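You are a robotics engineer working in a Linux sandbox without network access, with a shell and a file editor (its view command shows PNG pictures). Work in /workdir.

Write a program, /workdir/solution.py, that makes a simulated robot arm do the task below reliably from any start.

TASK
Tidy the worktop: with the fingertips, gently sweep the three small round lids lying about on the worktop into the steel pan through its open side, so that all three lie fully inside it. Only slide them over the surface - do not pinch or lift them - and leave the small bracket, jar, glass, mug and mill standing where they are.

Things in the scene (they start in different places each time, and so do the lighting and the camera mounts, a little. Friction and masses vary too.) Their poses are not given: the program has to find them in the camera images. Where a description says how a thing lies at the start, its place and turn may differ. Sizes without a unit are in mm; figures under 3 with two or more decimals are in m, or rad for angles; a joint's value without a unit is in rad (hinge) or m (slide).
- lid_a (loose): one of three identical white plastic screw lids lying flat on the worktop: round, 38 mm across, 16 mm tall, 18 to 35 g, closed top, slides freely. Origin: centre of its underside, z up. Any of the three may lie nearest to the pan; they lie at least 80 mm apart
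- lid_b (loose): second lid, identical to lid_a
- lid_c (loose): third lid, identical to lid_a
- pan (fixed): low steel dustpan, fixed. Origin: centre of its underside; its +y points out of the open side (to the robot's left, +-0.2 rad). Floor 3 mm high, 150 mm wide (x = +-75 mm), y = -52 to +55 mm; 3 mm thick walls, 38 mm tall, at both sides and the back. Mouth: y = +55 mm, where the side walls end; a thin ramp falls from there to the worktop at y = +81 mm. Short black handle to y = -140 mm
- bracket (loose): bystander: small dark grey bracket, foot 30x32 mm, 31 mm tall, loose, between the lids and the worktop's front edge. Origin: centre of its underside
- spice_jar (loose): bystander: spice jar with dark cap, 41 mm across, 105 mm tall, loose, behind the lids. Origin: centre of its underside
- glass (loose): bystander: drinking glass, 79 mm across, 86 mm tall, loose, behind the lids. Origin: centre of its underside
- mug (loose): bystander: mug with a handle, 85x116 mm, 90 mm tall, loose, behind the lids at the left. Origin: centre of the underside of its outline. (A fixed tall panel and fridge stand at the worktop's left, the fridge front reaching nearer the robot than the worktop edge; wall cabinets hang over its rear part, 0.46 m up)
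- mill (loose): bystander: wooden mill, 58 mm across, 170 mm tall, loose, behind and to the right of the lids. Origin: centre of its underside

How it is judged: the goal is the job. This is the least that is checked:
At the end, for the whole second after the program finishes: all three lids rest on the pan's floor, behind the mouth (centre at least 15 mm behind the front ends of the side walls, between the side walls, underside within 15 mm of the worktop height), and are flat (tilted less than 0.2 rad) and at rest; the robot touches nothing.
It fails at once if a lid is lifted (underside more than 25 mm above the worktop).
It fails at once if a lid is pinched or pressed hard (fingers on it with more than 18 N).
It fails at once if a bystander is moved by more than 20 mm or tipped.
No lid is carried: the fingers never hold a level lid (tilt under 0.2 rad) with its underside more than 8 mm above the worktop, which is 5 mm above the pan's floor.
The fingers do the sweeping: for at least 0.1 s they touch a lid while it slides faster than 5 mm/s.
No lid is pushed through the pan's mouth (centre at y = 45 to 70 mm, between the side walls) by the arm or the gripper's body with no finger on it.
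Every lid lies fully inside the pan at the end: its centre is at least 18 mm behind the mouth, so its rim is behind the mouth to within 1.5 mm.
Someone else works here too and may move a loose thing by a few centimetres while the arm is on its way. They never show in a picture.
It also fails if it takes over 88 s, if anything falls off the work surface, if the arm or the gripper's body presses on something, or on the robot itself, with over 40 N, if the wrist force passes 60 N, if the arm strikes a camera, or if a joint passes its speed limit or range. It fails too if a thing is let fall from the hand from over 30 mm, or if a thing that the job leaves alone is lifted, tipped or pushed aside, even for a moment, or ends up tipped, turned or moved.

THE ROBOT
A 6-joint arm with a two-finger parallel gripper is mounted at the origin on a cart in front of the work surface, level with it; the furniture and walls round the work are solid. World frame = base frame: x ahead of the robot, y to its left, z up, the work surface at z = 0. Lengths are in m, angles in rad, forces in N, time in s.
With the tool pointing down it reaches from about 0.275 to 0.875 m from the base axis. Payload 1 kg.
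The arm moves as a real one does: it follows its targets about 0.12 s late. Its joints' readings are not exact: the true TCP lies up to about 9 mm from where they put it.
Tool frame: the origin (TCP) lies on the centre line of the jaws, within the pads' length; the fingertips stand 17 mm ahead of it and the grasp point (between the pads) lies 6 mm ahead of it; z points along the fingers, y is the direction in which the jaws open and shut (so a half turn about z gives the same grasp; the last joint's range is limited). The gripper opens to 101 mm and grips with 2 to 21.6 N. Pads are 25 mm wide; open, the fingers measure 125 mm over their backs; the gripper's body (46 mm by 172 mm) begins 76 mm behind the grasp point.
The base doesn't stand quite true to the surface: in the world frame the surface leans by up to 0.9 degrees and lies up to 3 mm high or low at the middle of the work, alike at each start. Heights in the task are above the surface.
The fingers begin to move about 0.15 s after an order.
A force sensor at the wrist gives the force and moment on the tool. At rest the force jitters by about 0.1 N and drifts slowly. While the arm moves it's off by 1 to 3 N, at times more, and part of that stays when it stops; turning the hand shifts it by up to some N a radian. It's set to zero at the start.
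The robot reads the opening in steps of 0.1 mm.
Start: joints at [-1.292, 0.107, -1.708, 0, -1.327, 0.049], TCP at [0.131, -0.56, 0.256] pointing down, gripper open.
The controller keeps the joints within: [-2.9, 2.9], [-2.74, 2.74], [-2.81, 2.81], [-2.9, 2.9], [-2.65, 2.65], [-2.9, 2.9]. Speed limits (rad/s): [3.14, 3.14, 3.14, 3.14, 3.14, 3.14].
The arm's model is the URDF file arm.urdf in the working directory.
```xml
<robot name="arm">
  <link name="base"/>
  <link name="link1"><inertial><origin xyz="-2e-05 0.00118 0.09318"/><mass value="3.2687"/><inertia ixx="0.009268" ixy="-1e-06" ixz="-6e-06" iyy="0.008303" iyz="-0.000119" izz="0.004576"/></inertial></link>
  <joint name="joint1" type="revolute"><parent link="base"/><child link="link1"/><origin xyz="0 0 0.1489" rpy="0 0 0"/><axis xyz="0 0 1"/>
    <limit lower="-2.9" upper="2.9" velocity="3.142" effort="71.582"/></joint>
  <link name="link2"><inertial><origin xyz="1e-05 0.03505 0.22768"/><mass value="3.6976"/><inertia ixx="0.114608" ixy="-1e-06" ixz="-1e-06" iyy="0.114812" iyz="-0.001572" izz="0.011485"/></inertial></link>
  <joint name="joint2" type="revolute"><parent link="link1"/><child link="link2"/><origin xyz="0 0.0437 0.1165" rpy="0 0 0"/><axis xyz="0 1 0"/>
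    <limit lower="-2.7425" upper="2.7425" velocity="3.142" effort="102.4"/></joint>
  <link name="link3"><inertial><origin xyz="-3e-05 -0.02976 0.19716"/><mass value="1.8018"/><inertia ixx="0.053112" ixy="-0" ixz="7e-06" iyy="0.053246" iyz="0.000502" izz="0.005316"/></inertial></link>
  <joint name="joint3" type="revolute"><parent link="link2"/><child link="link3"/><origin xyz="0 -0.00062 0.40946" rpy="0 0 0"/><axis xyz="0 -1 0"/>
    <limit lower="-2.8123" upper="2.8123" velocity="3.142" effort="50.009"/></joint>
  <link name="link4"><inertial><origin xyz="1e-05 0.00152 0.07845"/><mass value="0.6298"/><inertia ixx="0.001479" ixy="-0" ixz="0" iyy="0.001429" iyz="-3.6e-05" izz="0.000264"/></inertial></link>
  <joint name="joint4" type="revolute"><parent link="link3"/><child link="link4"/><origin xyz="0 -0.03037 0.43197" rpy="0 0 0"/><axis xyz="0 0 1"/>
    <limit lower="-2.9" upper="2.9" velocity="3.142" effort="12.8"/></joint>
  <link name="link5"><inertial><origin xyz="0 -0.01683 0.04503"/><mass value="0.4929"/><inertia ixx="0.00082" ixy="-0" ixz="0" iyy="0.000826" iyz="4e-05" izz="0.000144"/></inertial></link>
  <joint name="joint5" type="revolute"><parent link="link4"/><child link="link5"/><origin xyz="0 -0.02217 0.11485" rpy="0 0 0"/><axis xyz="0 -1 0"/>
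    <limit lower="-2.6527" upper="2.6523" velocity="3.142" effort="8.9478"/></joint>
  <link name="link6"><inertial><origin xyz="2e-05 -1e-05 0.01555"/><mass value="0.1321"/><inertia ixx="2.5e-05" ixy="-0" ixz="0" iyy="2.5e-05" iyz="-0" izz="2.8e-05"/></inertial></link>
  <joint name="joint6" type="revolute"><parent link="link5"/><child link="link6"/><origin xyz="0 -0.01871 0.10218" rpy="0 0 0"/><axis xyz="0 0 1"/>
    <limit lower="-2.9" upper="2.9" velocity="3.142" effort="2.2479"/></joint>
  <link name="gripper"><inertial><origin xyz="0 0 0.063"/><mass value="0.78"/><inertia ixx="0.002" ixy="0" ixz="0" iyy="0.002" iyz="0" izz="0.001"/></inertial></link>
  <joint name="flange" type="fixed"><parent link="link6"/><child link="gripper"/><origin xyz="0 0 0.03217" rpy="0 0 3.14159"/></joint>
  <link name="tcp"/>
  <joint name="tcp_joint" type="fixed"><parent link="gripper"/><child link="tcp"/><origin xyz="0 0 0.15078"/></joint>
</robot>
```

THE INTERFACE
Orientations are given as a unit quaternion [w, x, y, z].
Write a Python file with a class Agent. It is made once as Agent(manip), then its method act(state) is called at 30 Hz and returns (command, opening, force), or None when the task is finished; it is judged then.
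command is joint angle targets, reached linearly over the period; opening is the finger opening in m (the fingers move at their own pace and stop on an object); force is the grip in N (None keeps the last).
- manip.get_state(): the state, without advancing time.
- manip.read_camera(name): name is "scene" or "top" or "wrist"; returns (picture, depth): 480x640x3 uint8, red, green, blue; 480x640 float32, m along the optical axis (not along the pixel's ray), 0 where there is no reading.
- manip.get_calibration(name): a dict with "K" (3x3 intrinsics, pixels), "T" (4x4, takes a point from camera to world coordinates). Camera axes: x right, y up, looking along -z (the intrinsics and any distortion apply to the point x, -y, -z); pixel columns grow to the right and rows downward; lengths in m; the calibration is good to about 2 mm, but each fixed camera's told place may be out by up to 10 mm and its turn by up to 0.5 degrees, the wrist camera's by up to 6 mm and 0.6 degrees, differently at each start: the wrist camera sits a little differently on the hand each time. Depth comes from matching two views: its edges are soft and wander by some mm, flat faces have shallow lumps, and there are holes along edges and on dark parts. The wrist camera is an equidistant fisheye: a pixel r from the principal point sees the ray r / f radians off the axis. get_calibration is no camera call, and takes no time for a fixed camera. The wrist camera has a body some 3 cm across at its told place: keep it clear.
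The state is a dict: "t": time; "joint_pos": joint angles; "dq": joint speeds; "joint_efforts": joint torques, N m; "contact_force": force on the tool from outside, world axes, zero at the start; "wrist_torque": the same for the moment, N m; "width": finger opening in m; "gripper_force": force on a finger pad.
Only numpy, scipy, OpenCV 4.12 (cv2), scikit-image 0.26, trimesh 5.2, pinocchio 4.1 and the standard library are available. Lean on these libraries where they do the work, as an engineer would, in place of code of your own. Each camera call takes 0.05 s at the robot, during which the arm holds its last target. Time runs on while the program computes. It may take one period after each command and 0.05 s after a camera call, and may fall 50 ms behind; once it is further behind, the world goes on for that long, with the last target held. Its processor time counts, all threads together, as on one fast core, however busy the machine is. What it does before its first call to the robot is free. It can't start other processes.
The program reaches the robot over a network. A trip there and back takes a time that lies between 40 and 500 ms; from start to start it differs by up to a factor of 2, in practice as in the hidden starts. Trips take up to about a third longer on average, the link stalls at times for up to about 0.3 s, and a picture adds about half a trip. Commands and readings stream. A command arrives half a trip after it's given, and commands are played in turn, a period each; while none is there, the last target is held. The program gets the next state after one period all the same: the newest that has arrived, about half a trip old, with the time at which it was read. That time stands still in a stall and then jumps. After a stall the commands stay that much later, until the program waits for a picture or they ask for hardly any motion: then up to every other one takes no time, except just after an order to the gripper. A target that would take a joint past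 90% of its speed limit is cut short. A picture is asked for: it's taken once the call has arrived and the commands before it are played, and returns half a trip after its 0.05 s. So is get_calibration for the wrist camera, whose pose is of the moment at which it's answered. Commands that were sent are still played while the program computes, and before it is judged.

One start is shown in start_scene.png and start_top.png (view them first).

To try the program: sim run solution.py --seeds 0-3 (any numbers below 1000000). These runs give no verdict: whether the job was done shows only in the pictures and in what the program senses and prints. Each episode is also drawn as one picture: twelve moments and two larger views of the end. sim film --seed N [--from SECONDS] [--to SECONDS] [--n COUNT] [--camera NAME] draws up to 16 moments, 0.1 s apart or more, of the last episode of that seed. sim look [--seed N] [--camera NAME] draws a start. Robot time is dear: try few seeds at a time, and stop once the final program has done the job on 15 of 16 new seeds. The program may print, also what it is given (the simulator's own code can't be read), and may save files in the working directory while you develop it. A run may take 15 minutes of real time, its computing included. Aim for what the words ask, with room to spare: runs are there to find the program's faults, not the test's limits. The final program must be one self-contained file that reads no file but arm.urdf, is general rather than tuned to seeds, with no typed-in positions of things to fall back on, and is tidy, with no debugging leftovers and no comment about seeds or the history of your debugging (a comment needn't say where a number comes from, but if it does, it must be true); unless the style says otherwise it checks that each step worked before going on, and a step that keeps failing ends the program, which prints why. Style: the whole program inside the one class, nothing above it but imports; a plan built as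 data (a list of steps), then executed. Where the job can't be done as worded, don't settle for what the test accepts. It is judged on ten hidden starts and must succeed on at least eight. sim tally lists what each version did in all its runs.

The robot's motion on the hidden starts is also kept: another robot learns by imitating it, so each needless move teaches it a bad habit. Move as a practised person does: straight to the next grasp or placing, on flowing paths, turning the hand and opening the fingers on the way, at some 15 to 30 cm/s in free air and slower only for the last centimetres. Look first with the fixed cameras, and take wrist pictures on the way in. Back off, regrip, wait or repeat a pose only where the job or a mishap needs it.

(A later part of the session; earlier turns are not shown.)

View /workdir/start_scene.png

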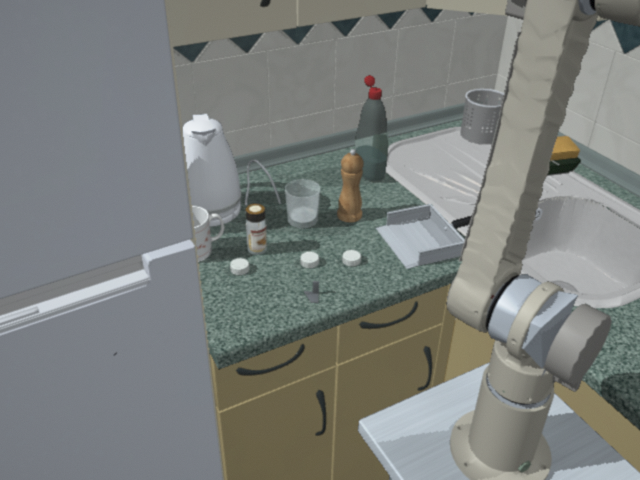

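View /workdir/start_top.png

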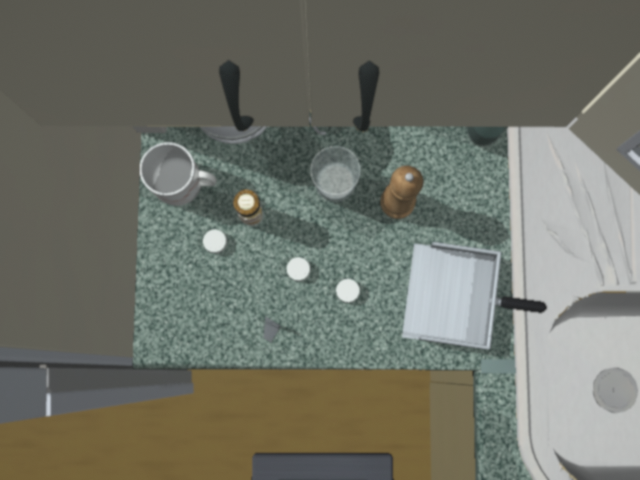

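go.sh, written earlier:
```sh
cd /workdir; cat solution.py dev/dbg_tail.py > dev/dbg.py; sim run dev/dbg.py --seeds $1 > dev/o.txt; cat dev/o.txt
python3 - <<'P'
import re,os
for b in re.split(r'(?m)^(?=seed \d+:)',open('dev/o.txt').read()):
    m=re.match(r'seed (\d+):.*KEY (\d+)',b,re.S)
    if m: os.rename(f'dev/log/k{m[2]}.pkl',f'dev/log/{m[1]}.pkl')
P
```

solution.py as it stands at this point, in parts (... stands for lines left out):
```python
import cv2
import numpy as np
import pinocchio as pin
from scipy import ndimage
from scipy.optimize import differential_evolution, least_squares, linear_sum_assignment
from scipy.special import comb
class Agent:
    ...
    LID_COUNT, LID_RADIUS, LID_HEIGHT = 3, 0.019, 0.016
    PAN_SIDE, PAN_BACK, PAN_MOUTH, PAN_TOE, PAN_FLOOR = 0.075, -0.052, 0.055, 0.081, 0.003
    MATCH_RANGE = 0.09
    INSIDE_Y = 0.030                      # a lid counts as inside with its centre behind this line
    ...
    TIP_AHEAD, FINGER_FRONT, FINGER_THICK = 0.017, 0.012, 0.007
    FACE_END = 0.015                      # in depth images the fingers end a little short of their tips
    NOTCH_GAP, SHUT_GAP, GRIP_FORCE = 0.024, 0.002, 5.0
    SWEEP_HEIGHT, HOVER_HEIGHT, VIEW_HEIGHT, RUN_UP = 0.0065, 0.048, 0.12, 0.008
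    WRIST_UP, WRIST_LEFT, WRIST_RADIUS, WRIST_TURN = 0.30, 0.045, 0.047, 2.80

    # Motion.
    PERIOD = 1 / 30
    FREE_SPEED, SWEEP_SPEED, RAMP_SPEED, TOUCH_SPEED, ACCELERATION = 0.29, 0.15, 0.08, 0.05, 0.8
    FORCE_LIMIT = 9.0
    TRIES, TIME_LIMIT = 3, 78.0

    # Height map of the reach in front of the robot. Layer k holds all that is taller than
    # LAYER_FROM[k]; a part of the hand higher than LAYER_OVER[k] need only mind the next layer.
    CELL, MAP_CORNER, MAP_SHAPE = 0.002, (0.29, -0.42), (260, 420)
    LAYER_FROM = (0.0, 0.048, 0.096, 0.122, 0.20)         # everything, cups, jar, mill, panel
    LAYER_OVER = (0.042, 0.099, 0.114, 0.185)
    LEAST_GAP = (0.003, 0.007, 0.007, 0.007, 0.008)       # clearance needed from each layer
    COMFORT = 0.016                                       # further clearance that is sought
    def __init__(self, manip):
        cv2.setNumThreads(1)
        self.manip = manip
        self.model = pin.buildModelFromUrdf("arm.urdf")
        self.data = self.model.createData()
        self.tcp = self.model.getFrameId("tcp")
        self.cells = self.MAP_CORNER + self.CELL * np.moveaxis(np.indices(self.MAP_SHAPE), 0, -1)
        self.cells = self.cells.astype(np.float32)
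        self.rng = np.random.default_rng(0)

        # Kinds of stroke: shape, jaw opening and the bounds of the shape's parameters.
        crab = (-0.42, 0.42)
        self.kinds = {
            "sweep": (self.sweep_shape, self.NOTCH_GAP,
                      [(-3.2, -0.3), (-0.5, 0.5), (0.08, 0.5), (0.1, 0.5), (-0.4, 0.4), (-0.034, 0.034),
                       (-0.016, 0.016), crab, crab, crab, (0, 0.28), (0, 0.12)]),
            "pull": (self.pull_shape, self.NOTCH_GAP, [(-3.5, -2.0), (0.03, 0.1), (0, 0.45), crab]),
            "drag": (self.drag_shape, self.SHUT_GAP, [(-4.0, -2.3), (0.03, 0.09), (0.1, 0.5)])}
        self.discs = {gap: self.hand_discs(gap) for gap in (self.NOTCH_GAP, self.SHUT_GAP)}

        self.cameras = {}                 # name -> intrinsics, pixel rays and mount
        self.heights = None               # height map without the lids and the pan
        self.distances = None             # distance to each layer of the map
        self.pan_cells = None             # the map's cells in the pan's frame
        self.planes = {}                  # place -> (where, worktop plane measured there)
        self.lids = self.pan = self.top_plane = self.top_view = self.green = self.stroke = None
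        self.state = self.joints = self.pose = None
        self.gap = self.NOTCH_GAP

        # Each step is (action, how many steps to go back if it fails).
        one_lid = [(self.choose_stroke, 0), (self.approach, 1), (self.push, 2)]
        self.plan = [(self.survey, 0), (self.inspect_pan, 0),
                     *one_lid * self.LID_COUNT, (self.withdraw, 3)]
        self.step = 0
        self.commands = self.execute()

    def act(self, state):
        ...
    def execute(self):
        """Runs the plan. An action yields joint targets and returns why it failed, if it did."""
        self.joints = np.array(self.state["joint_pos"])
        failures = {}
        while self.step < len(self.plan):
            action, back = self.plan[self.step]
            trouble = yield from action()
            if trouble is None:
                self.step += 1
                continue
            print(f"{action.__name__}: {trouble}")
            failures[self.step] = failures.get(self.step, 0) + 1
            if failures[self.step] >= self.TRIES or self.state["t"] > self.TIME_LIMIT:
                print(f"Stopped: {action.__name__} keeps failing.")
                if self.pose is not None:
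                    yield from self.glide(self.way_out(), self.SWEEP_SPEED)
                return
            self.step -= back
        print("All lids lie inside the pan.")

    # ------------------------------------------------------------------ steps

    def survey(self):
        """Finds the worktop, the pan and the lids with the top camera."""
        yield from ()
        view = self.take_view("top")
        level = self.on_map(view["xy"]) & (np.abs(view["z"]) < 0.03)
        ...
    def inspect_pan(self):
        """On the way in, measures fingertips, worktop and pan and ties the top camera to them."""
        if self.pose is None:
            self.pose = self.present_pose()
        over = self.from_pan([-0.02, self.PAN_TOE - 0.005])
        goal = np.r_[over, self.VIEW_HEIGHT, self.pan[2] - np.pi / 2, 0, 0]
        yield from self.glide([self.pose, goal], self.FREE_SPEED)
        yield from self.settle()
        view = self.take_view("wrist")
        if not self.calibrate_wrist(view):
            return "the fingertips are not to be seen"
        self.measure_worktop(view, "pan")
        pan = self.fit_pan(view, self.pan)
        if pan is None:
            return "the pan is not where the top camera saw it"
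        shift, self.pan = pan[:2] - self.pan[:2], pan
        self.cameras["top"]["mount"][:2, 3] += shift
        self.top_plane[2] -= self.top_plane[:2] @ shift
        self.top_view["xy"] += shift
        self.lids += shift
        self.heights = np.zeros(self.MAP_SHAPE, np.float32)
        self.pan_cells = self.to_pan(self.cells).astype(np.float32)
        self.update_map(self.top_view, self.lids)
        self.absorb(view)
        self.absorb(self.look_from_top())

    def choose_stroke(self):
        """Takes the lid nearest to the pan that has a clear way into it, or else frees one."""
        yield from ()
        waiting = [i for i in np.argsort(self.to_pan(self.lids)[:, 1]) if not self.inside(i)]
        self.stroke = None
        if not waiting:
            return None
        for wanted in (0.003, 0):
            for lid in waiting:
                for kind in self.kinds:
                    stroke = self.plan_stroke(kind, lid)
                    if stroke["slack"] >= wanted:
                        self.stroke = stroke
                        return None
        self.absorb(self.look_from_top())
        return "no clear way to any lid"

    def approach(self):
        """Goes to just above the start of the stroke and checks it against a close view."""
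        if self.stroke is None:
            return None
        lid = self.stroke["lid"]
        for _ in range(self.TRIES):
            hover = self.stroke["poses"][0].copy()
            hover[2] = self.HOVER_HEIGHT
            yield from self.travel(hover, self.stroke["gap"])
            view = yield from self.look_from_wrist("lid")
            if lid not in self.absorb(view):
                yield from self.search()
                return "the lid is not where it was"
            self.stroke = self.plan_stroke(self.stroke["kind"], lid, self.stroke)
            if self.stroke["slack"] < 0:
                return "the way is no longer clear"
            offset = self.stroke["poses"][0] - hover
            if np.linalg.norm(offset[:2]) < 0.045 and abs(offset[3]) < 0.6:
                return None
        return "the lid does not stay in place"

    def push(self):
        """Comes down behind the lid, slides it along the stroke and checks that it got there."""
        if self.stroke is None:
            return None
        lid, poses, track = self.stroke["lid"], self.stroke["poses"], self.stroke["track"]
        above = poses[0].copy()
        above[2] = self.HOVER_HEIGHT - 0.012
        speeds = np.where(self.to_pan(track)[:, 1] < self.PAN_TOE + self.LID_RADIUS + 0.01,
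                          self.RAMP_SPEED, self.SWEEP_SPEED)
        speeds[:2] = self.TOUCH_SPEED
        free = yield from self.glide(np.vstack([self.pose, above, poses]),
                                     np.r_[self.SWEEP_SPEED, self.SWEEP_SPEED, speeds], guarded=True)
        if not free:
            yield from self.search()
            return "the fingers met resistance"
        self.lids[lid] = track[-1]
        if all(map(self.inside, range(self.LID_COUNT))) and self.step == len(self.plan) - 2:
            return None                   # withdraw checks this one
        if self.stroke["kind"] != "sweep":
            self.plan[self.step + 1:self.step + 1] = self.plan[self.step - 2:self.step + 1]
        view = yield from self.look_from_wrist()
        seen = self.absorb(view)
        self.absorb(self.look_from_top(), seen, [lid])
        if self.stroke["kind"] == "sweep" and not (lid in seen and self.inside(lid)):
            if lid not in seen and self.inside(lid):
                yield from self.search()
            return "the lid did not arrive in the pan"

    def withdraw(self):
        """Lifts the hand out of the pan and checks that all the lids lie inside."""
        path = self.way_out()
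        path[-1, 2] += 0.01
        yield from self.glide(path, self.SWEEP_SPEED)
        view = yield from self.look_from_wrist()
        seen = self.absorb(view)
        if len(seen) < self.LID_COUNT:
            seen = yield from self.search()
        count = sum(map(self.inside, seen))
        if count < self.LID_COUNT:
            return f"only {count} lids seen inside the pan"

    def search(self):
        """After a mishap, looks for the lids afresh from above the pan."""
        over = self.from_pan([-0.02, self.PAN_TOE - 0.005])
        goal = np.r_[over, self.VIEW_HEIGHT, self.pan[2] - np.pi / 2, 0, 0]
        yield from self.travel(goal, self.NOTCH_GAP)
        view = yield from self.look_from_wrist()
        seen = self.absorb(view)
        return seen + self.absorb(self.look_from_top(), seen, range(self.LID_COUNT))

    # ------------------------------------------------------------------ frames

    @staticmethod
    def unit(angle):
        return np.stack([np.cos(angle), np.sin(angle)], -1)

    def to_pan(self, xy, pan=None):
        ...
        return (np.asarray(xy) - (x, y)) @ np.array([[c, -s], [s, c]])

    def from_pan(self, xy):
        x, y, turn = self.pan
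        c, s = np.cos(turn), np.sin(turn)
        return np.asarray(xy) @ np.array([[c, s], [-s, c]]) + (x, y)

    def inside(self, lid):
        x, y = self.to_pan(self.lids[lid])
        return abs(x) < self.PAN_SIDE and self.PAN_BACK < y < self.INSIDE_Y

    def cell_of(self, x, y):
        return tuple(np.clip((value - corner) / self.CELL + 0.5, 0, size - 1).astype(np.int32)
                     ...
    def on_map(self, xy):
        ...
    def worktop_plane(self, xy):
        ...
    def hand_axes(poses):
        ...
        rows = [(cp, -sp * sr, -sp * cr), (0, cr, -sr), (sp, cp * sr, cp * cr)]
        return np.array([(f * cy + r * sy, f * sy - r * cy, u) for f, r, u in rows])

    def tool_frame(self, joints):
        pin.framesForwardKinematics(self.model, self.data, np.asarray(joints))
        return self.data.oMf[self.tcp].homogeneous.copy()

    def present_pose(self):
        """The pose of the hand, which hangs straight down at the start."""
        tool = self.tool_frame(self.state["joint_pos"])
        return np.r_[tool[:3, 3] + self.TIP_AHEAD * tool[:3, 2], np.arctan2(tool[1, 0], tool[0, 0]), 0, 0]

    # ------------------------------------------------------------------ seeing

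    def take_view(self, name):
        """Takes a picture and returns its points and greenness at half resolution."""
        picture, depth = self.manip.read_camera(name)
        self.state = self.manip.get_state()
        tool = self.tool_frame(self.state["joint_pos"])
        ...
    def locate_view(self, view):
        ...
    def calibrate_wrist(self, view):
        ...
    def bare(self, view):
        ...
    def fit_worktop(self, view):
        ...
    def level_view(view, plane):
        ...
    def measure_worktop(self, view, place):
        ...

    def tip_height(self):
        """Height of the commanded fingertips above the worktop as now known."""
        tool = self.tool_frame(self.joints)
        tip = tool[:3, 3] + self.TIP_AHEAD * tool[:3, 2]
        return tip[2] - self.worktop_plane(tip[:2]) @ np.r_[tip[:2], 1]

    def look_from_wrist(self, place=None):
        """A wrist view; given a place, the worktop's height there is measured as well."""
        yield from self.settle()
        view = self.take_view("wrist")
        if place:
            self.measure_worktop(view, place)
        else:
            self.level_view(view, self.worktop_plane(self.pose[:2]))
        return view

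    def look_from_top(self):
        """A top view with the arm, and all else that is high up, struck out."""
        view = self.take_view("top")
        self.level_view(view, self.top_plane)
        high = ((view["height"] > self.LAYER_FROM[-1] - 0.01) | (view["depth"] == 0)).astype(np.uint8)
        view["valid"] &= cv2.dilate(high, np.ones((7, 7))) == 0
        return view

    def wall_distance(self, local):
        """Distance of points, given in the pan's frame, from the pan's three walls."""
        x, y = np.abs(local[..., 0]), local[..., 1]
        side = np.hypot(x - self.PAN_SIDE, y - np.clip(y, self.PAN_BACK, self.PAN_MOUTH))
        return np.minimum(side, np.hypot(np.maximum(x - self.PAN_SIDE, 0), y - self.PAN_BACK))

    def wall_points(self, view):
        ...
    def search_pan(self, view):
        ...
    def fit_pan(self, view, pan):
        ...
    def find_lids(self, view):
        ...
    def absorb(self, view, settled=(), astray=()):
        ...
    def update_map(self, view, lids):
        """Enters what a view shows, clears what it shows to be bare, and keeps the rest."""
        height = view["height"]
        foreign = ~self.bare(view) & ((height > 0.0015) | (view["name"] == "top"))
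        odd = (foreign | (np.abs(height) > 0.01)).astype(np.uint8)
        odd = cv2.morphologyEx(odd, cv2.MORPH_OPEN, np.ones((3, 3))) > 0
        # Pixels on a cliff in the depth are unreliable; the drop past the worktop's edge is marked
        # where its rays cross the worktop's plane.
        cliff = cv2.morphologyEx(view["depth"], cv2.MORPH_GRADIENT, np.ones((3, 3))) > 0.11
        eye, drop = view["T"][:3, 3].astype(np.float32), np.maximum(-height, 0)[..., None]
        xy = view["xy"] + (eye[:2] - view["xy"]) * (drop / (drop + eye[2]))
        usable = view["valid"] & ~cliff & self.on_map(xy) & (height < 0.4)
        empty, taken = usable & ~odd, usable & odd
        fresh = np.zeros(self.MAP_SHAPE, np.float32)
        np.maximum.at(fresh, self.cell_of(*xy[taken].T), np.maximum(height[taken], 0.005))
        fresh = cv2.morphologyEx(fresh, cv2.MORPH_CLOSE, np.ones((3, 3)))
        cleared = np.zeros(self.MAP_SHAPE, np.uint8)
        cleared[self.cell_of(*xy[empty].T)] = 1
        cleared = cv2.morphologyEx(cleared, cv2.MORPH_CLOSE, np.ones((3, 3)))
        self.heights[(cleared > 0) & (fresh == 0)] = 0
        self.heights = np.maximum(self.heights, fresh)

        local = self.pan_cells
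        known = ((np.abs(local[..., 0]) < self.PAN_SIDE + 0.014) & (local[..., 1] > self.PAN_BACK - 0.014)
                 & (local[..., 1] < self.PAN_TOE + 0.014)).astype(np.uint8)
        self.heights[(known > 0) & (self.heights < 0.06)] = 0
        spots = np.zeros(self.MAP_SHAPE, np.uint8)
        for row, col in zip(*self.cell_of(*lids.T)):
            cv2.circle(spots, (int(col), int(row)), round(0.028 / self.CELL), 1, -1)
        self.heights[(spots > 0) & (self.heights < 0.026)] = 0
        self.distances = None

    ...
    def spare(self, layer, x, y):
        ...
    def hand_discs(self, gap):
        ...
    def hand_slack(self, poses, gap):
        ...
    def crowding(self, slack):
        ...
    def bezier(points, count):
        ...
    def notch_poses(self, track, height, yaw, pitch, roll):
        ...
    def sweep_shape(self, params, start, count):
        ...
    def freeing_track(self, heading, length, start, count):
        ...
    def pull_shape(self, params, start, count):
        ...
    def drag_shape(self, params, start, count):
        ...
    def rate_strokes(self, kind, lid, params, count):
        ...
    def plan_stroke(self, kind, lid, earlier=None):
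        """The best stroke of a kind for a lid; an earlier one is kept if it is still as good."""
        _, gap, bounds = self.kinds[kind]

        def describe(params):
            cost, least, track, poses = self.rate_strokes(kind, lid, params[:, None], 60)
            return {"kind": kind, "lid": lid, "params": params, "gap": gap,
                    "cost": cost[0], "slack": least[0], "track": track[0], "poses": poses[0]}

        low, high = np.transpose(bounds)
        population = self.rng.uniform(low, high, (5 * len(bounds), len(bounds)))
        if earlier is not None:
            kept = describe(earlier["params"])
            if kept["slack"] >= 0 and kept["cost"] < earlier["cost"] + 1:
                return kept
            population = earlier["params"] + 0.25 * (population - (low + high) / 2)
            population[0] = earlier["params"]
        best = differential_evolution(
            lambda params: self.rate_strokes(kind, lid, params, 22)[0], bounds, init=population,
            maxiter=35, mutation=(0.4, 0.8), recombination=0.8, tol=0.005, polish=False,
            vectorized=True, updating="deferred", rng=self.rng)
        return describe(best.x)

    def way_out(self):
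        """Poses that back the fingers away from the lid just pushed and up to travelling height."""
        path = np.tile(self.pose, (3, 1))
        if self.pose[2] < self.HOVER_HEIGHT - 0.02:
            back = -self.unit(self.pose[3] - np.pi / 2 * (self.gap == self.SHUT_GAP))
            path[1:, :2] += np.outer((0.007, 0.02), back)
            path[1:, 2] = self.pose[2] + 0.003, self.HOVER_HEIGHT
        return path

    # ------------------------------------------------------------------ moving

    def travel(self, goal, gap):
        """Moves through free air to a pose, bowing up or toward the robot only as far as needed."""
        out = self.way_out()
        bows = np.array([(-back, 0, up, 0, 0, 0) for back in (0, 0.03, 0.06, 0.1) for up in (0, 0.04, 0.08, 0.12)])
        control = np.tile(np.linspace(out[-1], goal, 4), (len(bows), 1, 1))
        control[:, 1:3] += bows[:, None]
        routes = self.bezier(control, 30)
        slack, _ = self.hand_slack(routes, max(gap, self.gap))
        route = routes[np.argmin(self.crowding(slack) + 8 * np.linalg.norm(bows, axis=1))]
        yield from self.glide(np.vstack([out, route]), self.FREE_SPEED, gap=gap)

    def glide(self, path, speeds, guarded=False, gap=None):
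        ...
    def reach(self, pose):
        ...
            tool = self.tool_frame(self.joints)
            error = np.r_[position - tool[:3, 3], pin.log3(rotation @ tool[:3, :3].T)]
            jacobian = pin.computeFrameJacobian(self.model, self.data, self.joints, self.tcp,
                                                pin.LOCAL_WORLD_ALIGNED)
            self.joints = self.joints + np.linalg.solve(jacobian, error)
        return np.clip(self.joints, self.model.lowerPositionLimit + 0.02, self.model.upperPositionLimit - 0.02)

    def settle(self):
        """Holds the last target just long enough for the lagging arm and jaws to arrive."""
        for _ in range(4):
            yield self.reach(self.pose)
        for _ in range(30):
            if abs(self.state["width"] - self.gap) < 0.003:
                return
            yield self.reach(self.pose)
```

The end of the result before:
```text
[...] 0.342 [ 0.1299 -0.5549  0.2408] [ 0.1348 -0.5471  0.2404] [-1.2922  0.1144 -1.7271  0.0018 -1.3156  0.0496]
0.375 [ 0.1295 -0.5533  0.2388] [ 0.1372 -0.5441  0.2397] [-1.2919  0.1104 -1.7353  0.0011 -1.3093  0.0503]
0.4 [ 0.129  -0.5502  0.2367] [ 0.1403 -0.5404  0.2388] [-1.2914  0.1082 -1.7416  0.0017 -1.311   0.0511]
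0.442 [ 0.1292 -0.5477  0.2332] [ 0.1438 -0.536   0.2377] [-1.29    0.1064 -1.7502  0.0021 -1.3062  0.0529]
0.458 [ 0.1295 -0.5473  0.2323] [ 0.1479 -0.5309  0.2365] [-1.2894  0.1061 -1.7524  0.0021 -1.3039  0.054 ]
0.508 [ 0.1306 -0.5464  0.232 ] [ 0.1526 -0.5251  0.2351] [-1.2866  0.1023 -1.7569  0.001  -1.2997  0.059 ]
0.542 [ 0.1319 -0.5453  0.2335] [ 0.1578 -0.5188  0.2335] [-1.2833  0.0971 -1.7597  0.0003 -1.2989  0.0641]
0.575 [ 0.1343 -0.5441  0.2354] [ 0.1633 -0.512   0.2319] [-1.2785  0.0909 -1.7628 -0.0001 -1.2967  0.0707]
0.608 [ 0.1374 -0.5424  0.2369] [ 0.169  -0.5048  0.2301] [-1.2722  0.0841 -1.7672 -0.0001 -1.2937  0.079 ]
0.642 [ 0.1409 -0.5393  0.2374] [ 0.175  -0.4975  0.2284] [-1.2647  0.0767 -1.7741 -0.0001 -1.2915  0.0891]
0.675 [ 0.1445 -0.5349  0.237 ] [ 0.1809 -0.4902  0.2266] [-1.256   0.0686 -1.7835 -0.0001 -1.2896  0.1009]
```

```bash
cd /workdir; python3 - <<'E'
s=open('solution.py').read()
def rep(a,b):
    global s
    assert s.count(a)==1,a
    s=s.replace(a,b)
def between(a,b,new):
    global s
    i=s.index(a);j=s.index(b,i);s=s[:i]+new+s[j:]
rep('''    PERIOD = 1 / 30
''','''    START_JOINTS = (-1.292, 0.107, -1.708, 0.0, -1.327, 0.049)    # the target held at the start
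    PERIOD = 1 / 30
''')
rep('0.29, 0.15, 0.08, 0.05, 0.8','0.29, 0.15, 0.10, 0.05, 0.8')
rep('''        self.state = self.joints = self.pose = None
''','''        self.state = None
        self.joints = np.array(self.START_JOINTS)
        tool = self.tool_frame(self.joints)
        self.pose = np.r_[tool[:3, 3] + self.TIP_AHEAD * tool[:3, 2], np.arctan2(tool[1, 0], tool[0, 0]), 0, 0]
''')
between('    def present_pose','    # ------------------------------------------------------------------ seeing','')
between('        self.joints = np.array(self.state["joint_pos"])','    # ------------------------------------------------------------------ steps','''        failures = {}
        while self.step < len(self.plan):
            action, back = self.plan[self.step]
            if failures.get(self.step, 0) >= self.TRIES or self.state["t"] > self.TIME_LIMIT:
                why = "time is up" if self.state["t"] > self.TIME_LIMIT else "it keeps failing"
                print(f"Stopped at {action.__name__}: {why}.")
                yield from self.glide(self.way_out(self.HOVER_HEIGHT), self.SWEEP_SPEED)
                return
            trouble = yield from action()
            if trouble is None:
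                self.step += 1
                continue
            print(f"{action.__name__}: {trouble}")
            failures[self.step] = failures.get(self.step, 0) + 1
            if failures[self.step] < self.TRIES:
                self.step -= back
        print("All lids lie inside the pan.")

''')
between('        if self.pose is None:\n            self.pose','        view = self.take_view("wrist")\n        if not','''        yield from self.glide([self.pose, self.pan_lookout()], self.FREE_SPEED)
        overview = self.look_from_top()
        yield from self.settle(0)
''')
rep('''        self.top_plane[2] -= self.top_plane[:2] @ shift
        self.top_view["xy"] += shift
''','''        self.top_plane[2] -= self.top_plane[:2] @ shift
        for earlier in (self.top_view, overview):
            earlier["xy"] += shift
            self.level_view(earlier, self.top_plane)
''')
rep('''        self.absorb(view)
        self.absorb(self.look_from_top())
''','''        self.absorb(overview)
        self.absorb(view)
''')
between('        for wanted in (0.003, 0)','        self.absorb(self.look_from_top())\n        return "no clear','''        tight = []
        for lid in waiting:
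            for kind in self.kinds:
                stroke = self.plan_stroke(kind, lid)
                if stroke["slack"] >= 0.003:
                    self.stroke = stroke
                    return None
                if stroke["slack"] >= 0:
                    tight.append(stroke)
        if tight:
            self.stroke = max(tight, key=lambda stroke: stroke["slack"])
            return None
''')
between('        view = yield from self.look_from_wrist()\n        seen = self.absorb(view)\n        self.absorb(self.look_from_top(), seen, [lid])','        if self.stroke["kind"] == "sweep" and not','''        seen = yield from self.look_around([lid])
''')
rep('''        if self.stroke["kind"] == "sweep" and not (lid in seen and self.inside(lid)):
            if lid not in seen and self.inside(lid):
                yield from self.search()
            return "the lid did not arrive in the pan"
''','''        if lid not in seen:
            yield from self.search()
        if self.stroke["kind"] == "sweep" and not self.inside(lid):
            return "the lid did not arrive in the pan"
''')
rep('''        path = self.way_out()
        path[-1, 2] += 0.01
        yield from self.glide(path, self.SWEEP_SPEED)
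''','''        yield from self.glide(self.way_out(self.HOVER_HEIGHT + 0.01), self.SWEEP_SPEED)
''')
between('''        over = self.from_pan([-0.02, self.PAN_TOE - 0.005])
        goal = np.r_[over, self.VIEW_HEIGHT, self.pan[2] - np.pi / 2, 0, 0]
        yield from self.travel''','    # ------------------------------------------------------------------ frames','''        yield from self.travel(self.pan_lookout(), self.NOTCH_GAP)
        return (yield from self.look_around(range(self.LID_COUNT)))

''')
rep('''    def inside(self''','''    def pan_lookout(self):
        """The pose from which the wrist camera sees the whole pan."""
        return np.r_[self.from_pan([-0.02, self.PAN_TOE - 0.005]), self.VIEW_HEIGHT, self.pan[2] - np.pi / 2, 0, 0]

    def inside(self''')
rep('''    def look_from_wrist(self, place=None):''','''    def look_from_wrist(self, place=None, wait=4):''')
rep('''        yield from self.settle()
        view = self.take_view("wrist")
        if place''','''        yield from self.settle(wait)
        view = self.take_view("wrist")
        if place''')
rep('''    def wall_distance(''','''    def look_around(self, astray):
        """Takes in a top view, while the arm settles, and a wrist view; returns the lids seen."""
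        overview = self.look_from_top()
        seen = self.absorb((yield from self.look_from_wrist(wait=0)))
        return seen + self.absorb(overview, seen, astray)

    def wall_distance(''')
rep('''    def settle(self):
        """Holds the last target just long enough for the lagging arm and jaws to arrive."""
        for _ in range(4):''','''    def settle(self, periods):
        """Holds the last target for the lagging arm, and longer if the jaws have not arrived."""
        for _ in range(periods):''')
rep('''        cleared = np.zeros(''','''        solid = cv2.morphologyEx((fresh > 0).astype(np.uint8), cv2.MORPH_OPEN, np.ones((3, 3)))
        fresh[(solid == 0) & (fresh < 0.03)] = 0
        cleared = np.zeros(''')
between('    def way_out','    # ------------------------------------------------------------------ moving','''    def way_out(self, height):
        """Poses that back the fingers away from the lid just pushed and up to a height."""
        path = np.tile(self.pose, (3, 1))
        if self.pose[2] < 0.025:
            back = -self.unit(self.pose[3] - np.pi / 2 * (self.gap == self.SHUT_GAP))
            path[1:, :2] += np.outer((0.007, 0.018), back)
            path[1:, 2] = self.pose[2] + 0.003, height
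        return path

''')
between('        out = self.way_out()','        routes =','''        out = self.way_out(0.03)
        bows = np.array([(-back, 0, up, 0, 0, 0)
                         for back in (0, 0.03, 0.06, 0.1) for up in (0, 0.02, 0.05, 0.09, 0.14)])
        onward = out[2] + 1.5 * (out[2] - out[1])
        control = np.tile(np.vstack([out[2], np.linspace(onward, goal, 4)]), (len(bows), 1, 1))
        control[:, 2:4] += bows[:, None]
''')
rep('''        best = differential_evolution(
            lambda params: self.rate_strokes(kind, lid, params, 22)[0], bounds, init=population,''','''        best = differential_evolution(
            objective, bounds, init=population,''')
rep('''        low, high = np.transpose(bounds)
''','''        def objective(params):
            cost, _, _, poses = self.rate_strokes(kind, lid, params, 22)
            if earlier is not None:       # the hand is already there and should turn little
                cost += 3 * ((poses[:, 0, 3:] - self.pose[3:]) ** 2).sum(1)
            return cost

        low, high = np.transpose(bounds)
''')
rep('''            if kept["slack"] >= 0 and kept["cost"] < earlier["cost"] + 1:''','''            if kept["slack"] >= 0.004 and kept["cost"] < earlier["cost"] + 1:''')
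open('solution.py','w').write(s)
E
bash dev/go.sh 0; bash dev/go.sh 23; bash dev/go.sh 19-20
```

```text
seed 0: ran (28.04 s, 1.27 s of it while the program computed)
  peaks (forces smoothed over 0.04 s; joint_speed as a share of its limit): {'wrist_N': 2.22, 'joint_speed': 0.54}
  printed:
      t3.15 top {0: [-1.4, -1.3], 1: [0.4, 0.9], 2: [-0.2, -1.2]} lag 1.4 
      t3.15 wrist {0: [1.2, -4.0]} lag 0.4 floor 3.0
       sweep 0  [-2.384  0.073  0.469  0.222 -0.063 -0.033 -0.016  0.406  0.32  -0.245  0.001  0.113] slack 5.6 cost 1.34
      t4.97 wrist {0: [0.4, 3.8], 1: [1.5, -2.0]} lag 0.7 
       sweep 0 re [-2.341 -0.04   0.477  0.224 -0.017 -0.033 -0.016  0.417  0.168 -0.178  0.006  0.114] slack 4.4 cost 1.34
      t8.55 wrist {0: [-0.8, 0.0]} lag 0.3 floor 3.5
      t8.55 top {1: [-1.2, 1.9], 2: [-0.3, -0.1]} lag 0.5 
       sweep 1  [-1.398  0.096  0.262  0.331  0.016  0.033 -0.015 -0.035 -0.234  0.152  0.001  0.001] slack 12.7 cost 0.82
      t10.89 wrist {1: [-0.4, 0.2], 2: [-0.0, -1.6]} lag 0.3 
       sweep 1 re kept slack 12.7 cost 0.82
      t14.93 wrist {0: [0.7, -0.0], 1: [0.2, -0.2]} lag 0.2 floor 2.5
      t14.93 top {2: [1.1, 2.0]} lag 0.2 
       sweep 2  [-2.59   0.077  0.281  0.296 -0.137  0.002  0.016  0.419  0.404  0.338  0.104  0.111] slack -9.0 cost 11.10
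       pull 2  [-2.248  0.031  0.133  0.293] slack -16.7 cost 20.81
       drag 2  [-2.979  0.085  0.286] slack 9.8 cost 1.20
      t17.69 wrist {2: [1.0, 0.1]} lag 1.2 
       drag 2 re kept slack 7.8 cost 1.46
      t19.77 wrist {2: [0.6, -2.4]} lag 1.6 
      t19.77 top {0: [0.1, 3.4], 1: [-0.9, 3.4]} lag 1.7 
       sweep 2  [-1.897  0.145  0.288  0.17  -0.067 -0.001  0.016 -0.406  0.097 -0.08   0.025  0.001] slack 5.0 cost 3.55
      t21.57 wrist {2: [-1.7, -0.3]} lag 0.3 
       sweep 2 re kept slack 8.6 cost 3.30
      t26.62 wrist {0: [-0.9, -2.0], 1: [0.0, -1.6], 2: [-0.7, 0.8]} lag 0.5 floor 2.0
    All lids lie inside the pan.
    KEY 13406318 final [[-35.0, -15.0], [32.0, -14.0], [-2.0, 16.0]]
seed 0 drawn, picture: /workdir/pics/film_39_0.png
1 run
seed 23: ran (20.67 s, 1.03 s of it while the program computed)
  peaks (forces smoothed over 0.04 s; joint_speed as a share of its limit): {'wrist_N': 1.47, 'joint_speed': 0.35}; upsets: ['lid_a was moved 27 mm at 4.1 s']
  printed:
      t3.13 top {0: [0.6, 1.3], 1: [1.1, 1.3]} lag 1.2 
      t3.13 wrist {2: [1.9, -6.3]} lag 0.3 floor 3.0
       sweep 2  [-2.776 -0.07   0.32   0.349 -0.055 -0.034 -0.016 -0.173 -0.034 -0.216  0.265  0.001] slack -6.2 cost 5.23
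       pull 2  [-2.869  0.08   0.326 -0.093] slack -5.0 cost 5.69
       drag 2  [-3.992  0.058  0.441] slack -8.0 cost 10.57
       sweep 1  [-1.707 -0.078  0.395  0.262  0.061 -0.034 -0.016  0.276 -0.165 -0.018  0.006  0.005] slack 10.0 cost 0.44
      t5.07 wrist {1: [2.4, -1.1], 2: [-0.8, 3.4]} lag 0.3 
       sweep 1 re kept slack 8.0 cost 0.54
      t8.72 wrist {1: [-0.4, 0.3]} lag 0.2 floor 3.4
      t8.72 top {0: [20.9, 16.4], 2: [0.2, 2.8]} lag 0.3 
       sweep 2  [-2.551  0.123  0.387  0.2    0.075  0.031 -0.016 -0.353 -0.318 -0.016  0.276  0.   ] slack -3.0 cost 3.60
       pull 2  [-2.726  0.07   0.447  0.146] slack 1.8 cost 2.21
       drag 2  [-2.427  0.063  0.499] slack -2.8 cost 6.01
       sweep 0  [-1.772  0.192  0.5    0.121  0.031  0.031 -0.016  0.097 -0.143  0.059  0.     0.002] slack 12.0 cost 1.47
      t11.32 wrist {0: [1.1, 0.4]} lag 0.6 
       sweep 0 re kept slack 12.0 cost 1.48
      t16.18 wrist {0: [-0.5, 0.3], 1: [0.1, 1.0]} lag 0.4 floor 3.6
      t16.18 top {2: [-0.3, -0.2]} lag 0.4 
       sweep 2  [-2.773  0.07   0.322  0.306  0.075 -0.002  0.015 -0.132 -0.248 -0.136  0.274  0.001] slack -3.0 cost 4.78
       pull 2  [-2.701  0.069  0.442  0.124] slack 0.4 cost 2.33
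       drag 2  [-2.414  0.076  0.495] slack -2.8 cost 6.11
      t18.26 wrist {2: [-0.9, -5.1]} lag 0.8 floor 3.0
       pull 2 re [-2.816  0.072  0.297 -0.121] slack -10.9 cost 8.99
    approach: the way is no longer clear
       sweep 2  [-3.132  0.151  0.455  0.221  0.134 -0.001  0.014  0.215 -0.085  0.117  0.277  0.001] slack -10.9 cost 9.88
       pull 2  [-2.864  0.077  0.244 -0.083] slack -10.9 cost 8.98
       drag 2  [-4.     0.089  0.489] slack -6.8 cost 7.83
      t18.60 top {0: [-0.4, -0.8], 1: [-4.8, 0.6]} lag 0.1 
    choose_stroke: no clear way to any lid
       sweep 2  [-2.51   0.014  0.354  0.144  0.067 -0.003  0.012 -0.413 -0.06  -0.169  0.275  0.001] slack -10.9 cost 9.17
       pull 2  [-2.808  0.071  0.273 -0.128] slack -10.9 cost 8.93
       drag 2  [-2.41   0.078  0.483] slack -10.9 cost 12.10
      t18.92 top {0: [-1.8, 3.1], 1: [3.4, 1.7]} lag 0.1 
    choose_stroke: no clear way to any lid
       sweep 2  [-2.514  0.009  0.345  0.332  0.071 -0.003  0.016 -0.4   -0.107 -0.226  0.278  0.004] slack -7.0 cost 7.62
       pull 2  [-2.799  0.071  0.274 -0.141] slack -10.9 cost 9.00
       drag 2  [-3.999  0.089  0.436] slack -6.8 cost 7.88
      t19.27 top {0: [1.3, 0.4], 1: [-1.8, 0.7]} lag 0.1 
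    choose_stroke: no clear way to any lid
    Stopped at choose_stroke: it keeps failing.
    KEY 13616879 final [[29.0, -13.0], [-38.0, -12.0], [40.0, 146.0]]
seed 23 drawn, picture: /workdir/pics/film_40_23.png
1 run
seed 19: ran (28.37 s, 1.02 s of it while the program computed)
  peaks (forces smoothed over 0.04 s; joint_speed as a share of its limit): {'wrist_N': 2.73, 'joint_speed': 0.75}
  printed:
      t3.40 top {0: [-1.1, -0.6], 1: [-0.3, -0.5], 2: [0.5, 0.9]} lag 1.1 
      t3.40 wrist {2: [7.0, -5.3]} lag 0.6 floor 3.0
       sweep 0  [-1.043  0.106  0.479  0.143 -0.012  0.032 -0.016 -0.122 -0.224  0.273  0.001  0.   ] slack 12.1 cost 0.36
      t5.10 wrist {0: [5.2, 0.7], 1: [6.5, -3.5], 2: [-2.0, 2.1]} lag 1.2 
       sweep 0 re kept slack 12.1 cost 0.35
      t8.63 wrist {0: [0.6, 0.0]} lag 0.2 floor 1.4
      t8.63 top {1: [-7.2, 4.6], 2: [-4.9, 2.9]} lag 0.3 
       sweep 2  [-2.108  0.012  0.126  0.294 -0.015 -0.033 -0.016 -0.079 -0.142 -0.016  0.101  0.054] slack 7.6 cost 1.17
      t10.88 wrist {1: [5.5, -1.7], 2: [3.2, -0.4]} lag 1.2 
       sweep 2 re kept slack 5.1 cost 1.39
      t14.79 wrist {0: [-1.0, -0.1], 2: [-0.1, 0.2]} lag 0.2 floor 2.4
      t14.79 top {1: [-4.5, 1.3]} lag 0.3 
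       sweep 1  [-1.88   0.108  0.498  0.265  0.042 -0.001  0.014  0.377 -0.418 -0.027  0.026  0.112] slack -6.0 cost 7.17
       pull 1  [-2.514  0.052  0.413  0.003] slack 13.2 cost 1.16
      t17.47 wrist {1: [3.2, -1.3]} lag 1.3 
       pull 1 re [-2.491  0.07   0.266  0.003] slack -7.0 cost 6.62
    approach: the way is no longer clear
       sweep 1  [-1.579  0.049  0.404  0.118  0.006 -0.     0.015  0.419 -0.046  0.087  0.002  0.107] slack -2.6 cost 5.44
       pull 1  [-2.48   0.071  0.272  0.002] slack -6.2 cost 6.20
       drag 1  [-3.676  0.042  0.416] slack 0.0 cost 2.81
      t18.95 wrist {1: [1.1, 2.0]} lag 0.5 
       drag 1 re [-3.527  0.039  0.496] slack 15.8 cost 1.23
      t20.77 wrist {1: [-1.5, -4.2]} lag 0.6 
      t20.77 top {0: [-1.7, 2.3], 2: [-4.1, 2.7]} lag 0.7 
       sweep 1  [-1.575  0.147  0.351  0.162 -0.023 -0.004  0.015  0.138 -0.203  0.15   0.004  0.001] slack 16.4 cost 2.57
      t22.44 wrist {1: [1.1, -1.4]} lag 0.7 
       sweep 1 re kept slack 17.2 cost 2.56
      t27.04 wrist {0: [0.7, -1.7], 1: [-1.4, 0.6], 2: [2.9, -1.6]} lag 0.7 floor 1.6
    All lids lie inside the pan.
    KEY 13591496 final [[31.0, -16.0], [-5.0, 15.0], [-34.0, -15.0]]
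seed 20: ran (27.87 s, 1.5 s of it while the program computed)
  peaks (forces smoothed over 0.04 s; joint_speed as a share of its limit): {'wrist_N': 2.71, 'joint_speed': 0.54}; upsets: ['lid_a was moved 26 mm at 2.6 s']
  printed:
      t3.09 top {0: [-0.4, 0.0], 1: [-20.5, 14.0], 2: [0.3, 0.2]} lag 1.1 
      t3.09 wrist {} lag 0.6 floor 3.0
       sweep 0  [-1.762 -0.047  0.155  0.232  0.004 -0.034 -0.015  0.018  0.083 -0.084  0.001  0.   ] slack 13.4 cost -0.18
      t4.70 wrist {0: [3.4, -0.1]} lag 0.3 
       sweep 0 re kept slack 13.4 cost -0.16
      t7.79 wrist {0: [0.1, 0.2]} lag 0.2 floor 3.0
      t7.79 top {1: [-0.8, 0.0], 2: [0.1, -0.2]} lag 0.2 
       sweep 1  [-2.607 -0.007  0.191  0.412  0.01   0.033 -0.016 -0.011 -0.312 -0.017  0.257  0.001] slack 11.2 cost 1.43
      t10.04 wrist {1: [4.9, 0.7], 2: [4.9, -0.6]} lag 0.7 
       sweep 1 re [-2.294  0.002  0.311  0.381 -0.04   0.034 -0.016 -0.106 -0.192  0.036  0.279  0.002] slack -0.2 cost 2.39
    approach: the way is no longer clear
       sweep 1  [-2.188  0.058  0.373  0.196 -0.069  0.034 -0.016 -0.215 -0.093  0.043  0.27   0.014] slack -0.6 cost 2.60
       pull 1  [-2.477  0.078  0.282  0.077] slack -0.6 cost 2.65
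       drag 1  [-3.357  0.083  0.497] slack 3.0 cost 2.35
       sweep 2  [-2.105  0.007  0.364  0.332 -0.039  0.034 -0.016 -0.213 -0.231  0.206  0.035  0.001] slack -4.6 cost 4.69
       pull 2  [-2.248  0.082  0.003 -0.044] slack -4.6 cost 4.75
       drag 2  [-3.005  0.054  0.131] slack 4.2 cost 1.50
      t11.57 wrist {1: [-0.3, 1.4], 2: [0.0, 0.8]} lag 0.7 
       drag 2 re [-2.953  0.071  0.131] slack 2.6 cost 1.83
      t13.40 wrist {1: [-0.8, -0.5], 2: [1.4, -2.2]} lag 1.3 
      t13.40 top {0: [-0.7, 3.3]} lag 1.3 
       sweep 1  [-2.54   0.037  0.184  0.404  0.008  0.034 -0.016 -0.07  -0.162 -0.077  0.268  0.001] slack 9.0 cost 1.54
      t15.25 wrist {1: [0.4, -0.9], 2: [-0.7, -1.0]} lag 0.6 
       sweep 1 re [-2.401  0.039  0.219  0.368  0.078  0.033 -0.016 -0.025 -0.415  0.034  0.278  0.001] slack 3.2 cost 2.04
      t19.57 wrist {0: [0.8, -2.8], 1: [0.1, 0.3]} lag 0.3 floor 2.5
      t19.57 top {2: [-5.8, -1.3]} lag 0.3 
       sweep 2  [-1.071  0.092  0.317  0.32   0.006  0.     0.014 -0.282  0.203 -0.021  0.013  0.001] slack 10.4 cost 2.40
      t21.98 wrist {2: [4.3, 2.7]} lag 0.6 
       sweep 2 re kept slack 10.0 cost 2.43
      t26.46 wrist {0: [-1.2, 1.3], 1: [-1.7, 1.3], 2: [-1.0, 1.8]} lag 0.7 floor 2.0
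    All lids lie inside the pan.
    KEY 13614859 final [[-35.0, -13.0], [32.0, -14.0], [-1.0, 16.0]]
seed 19 drawn, picture: /workdir/pics/film_42_19.png
seed 20 drawn, picture: /workdir/pics/film_42_20.png
2 run
```

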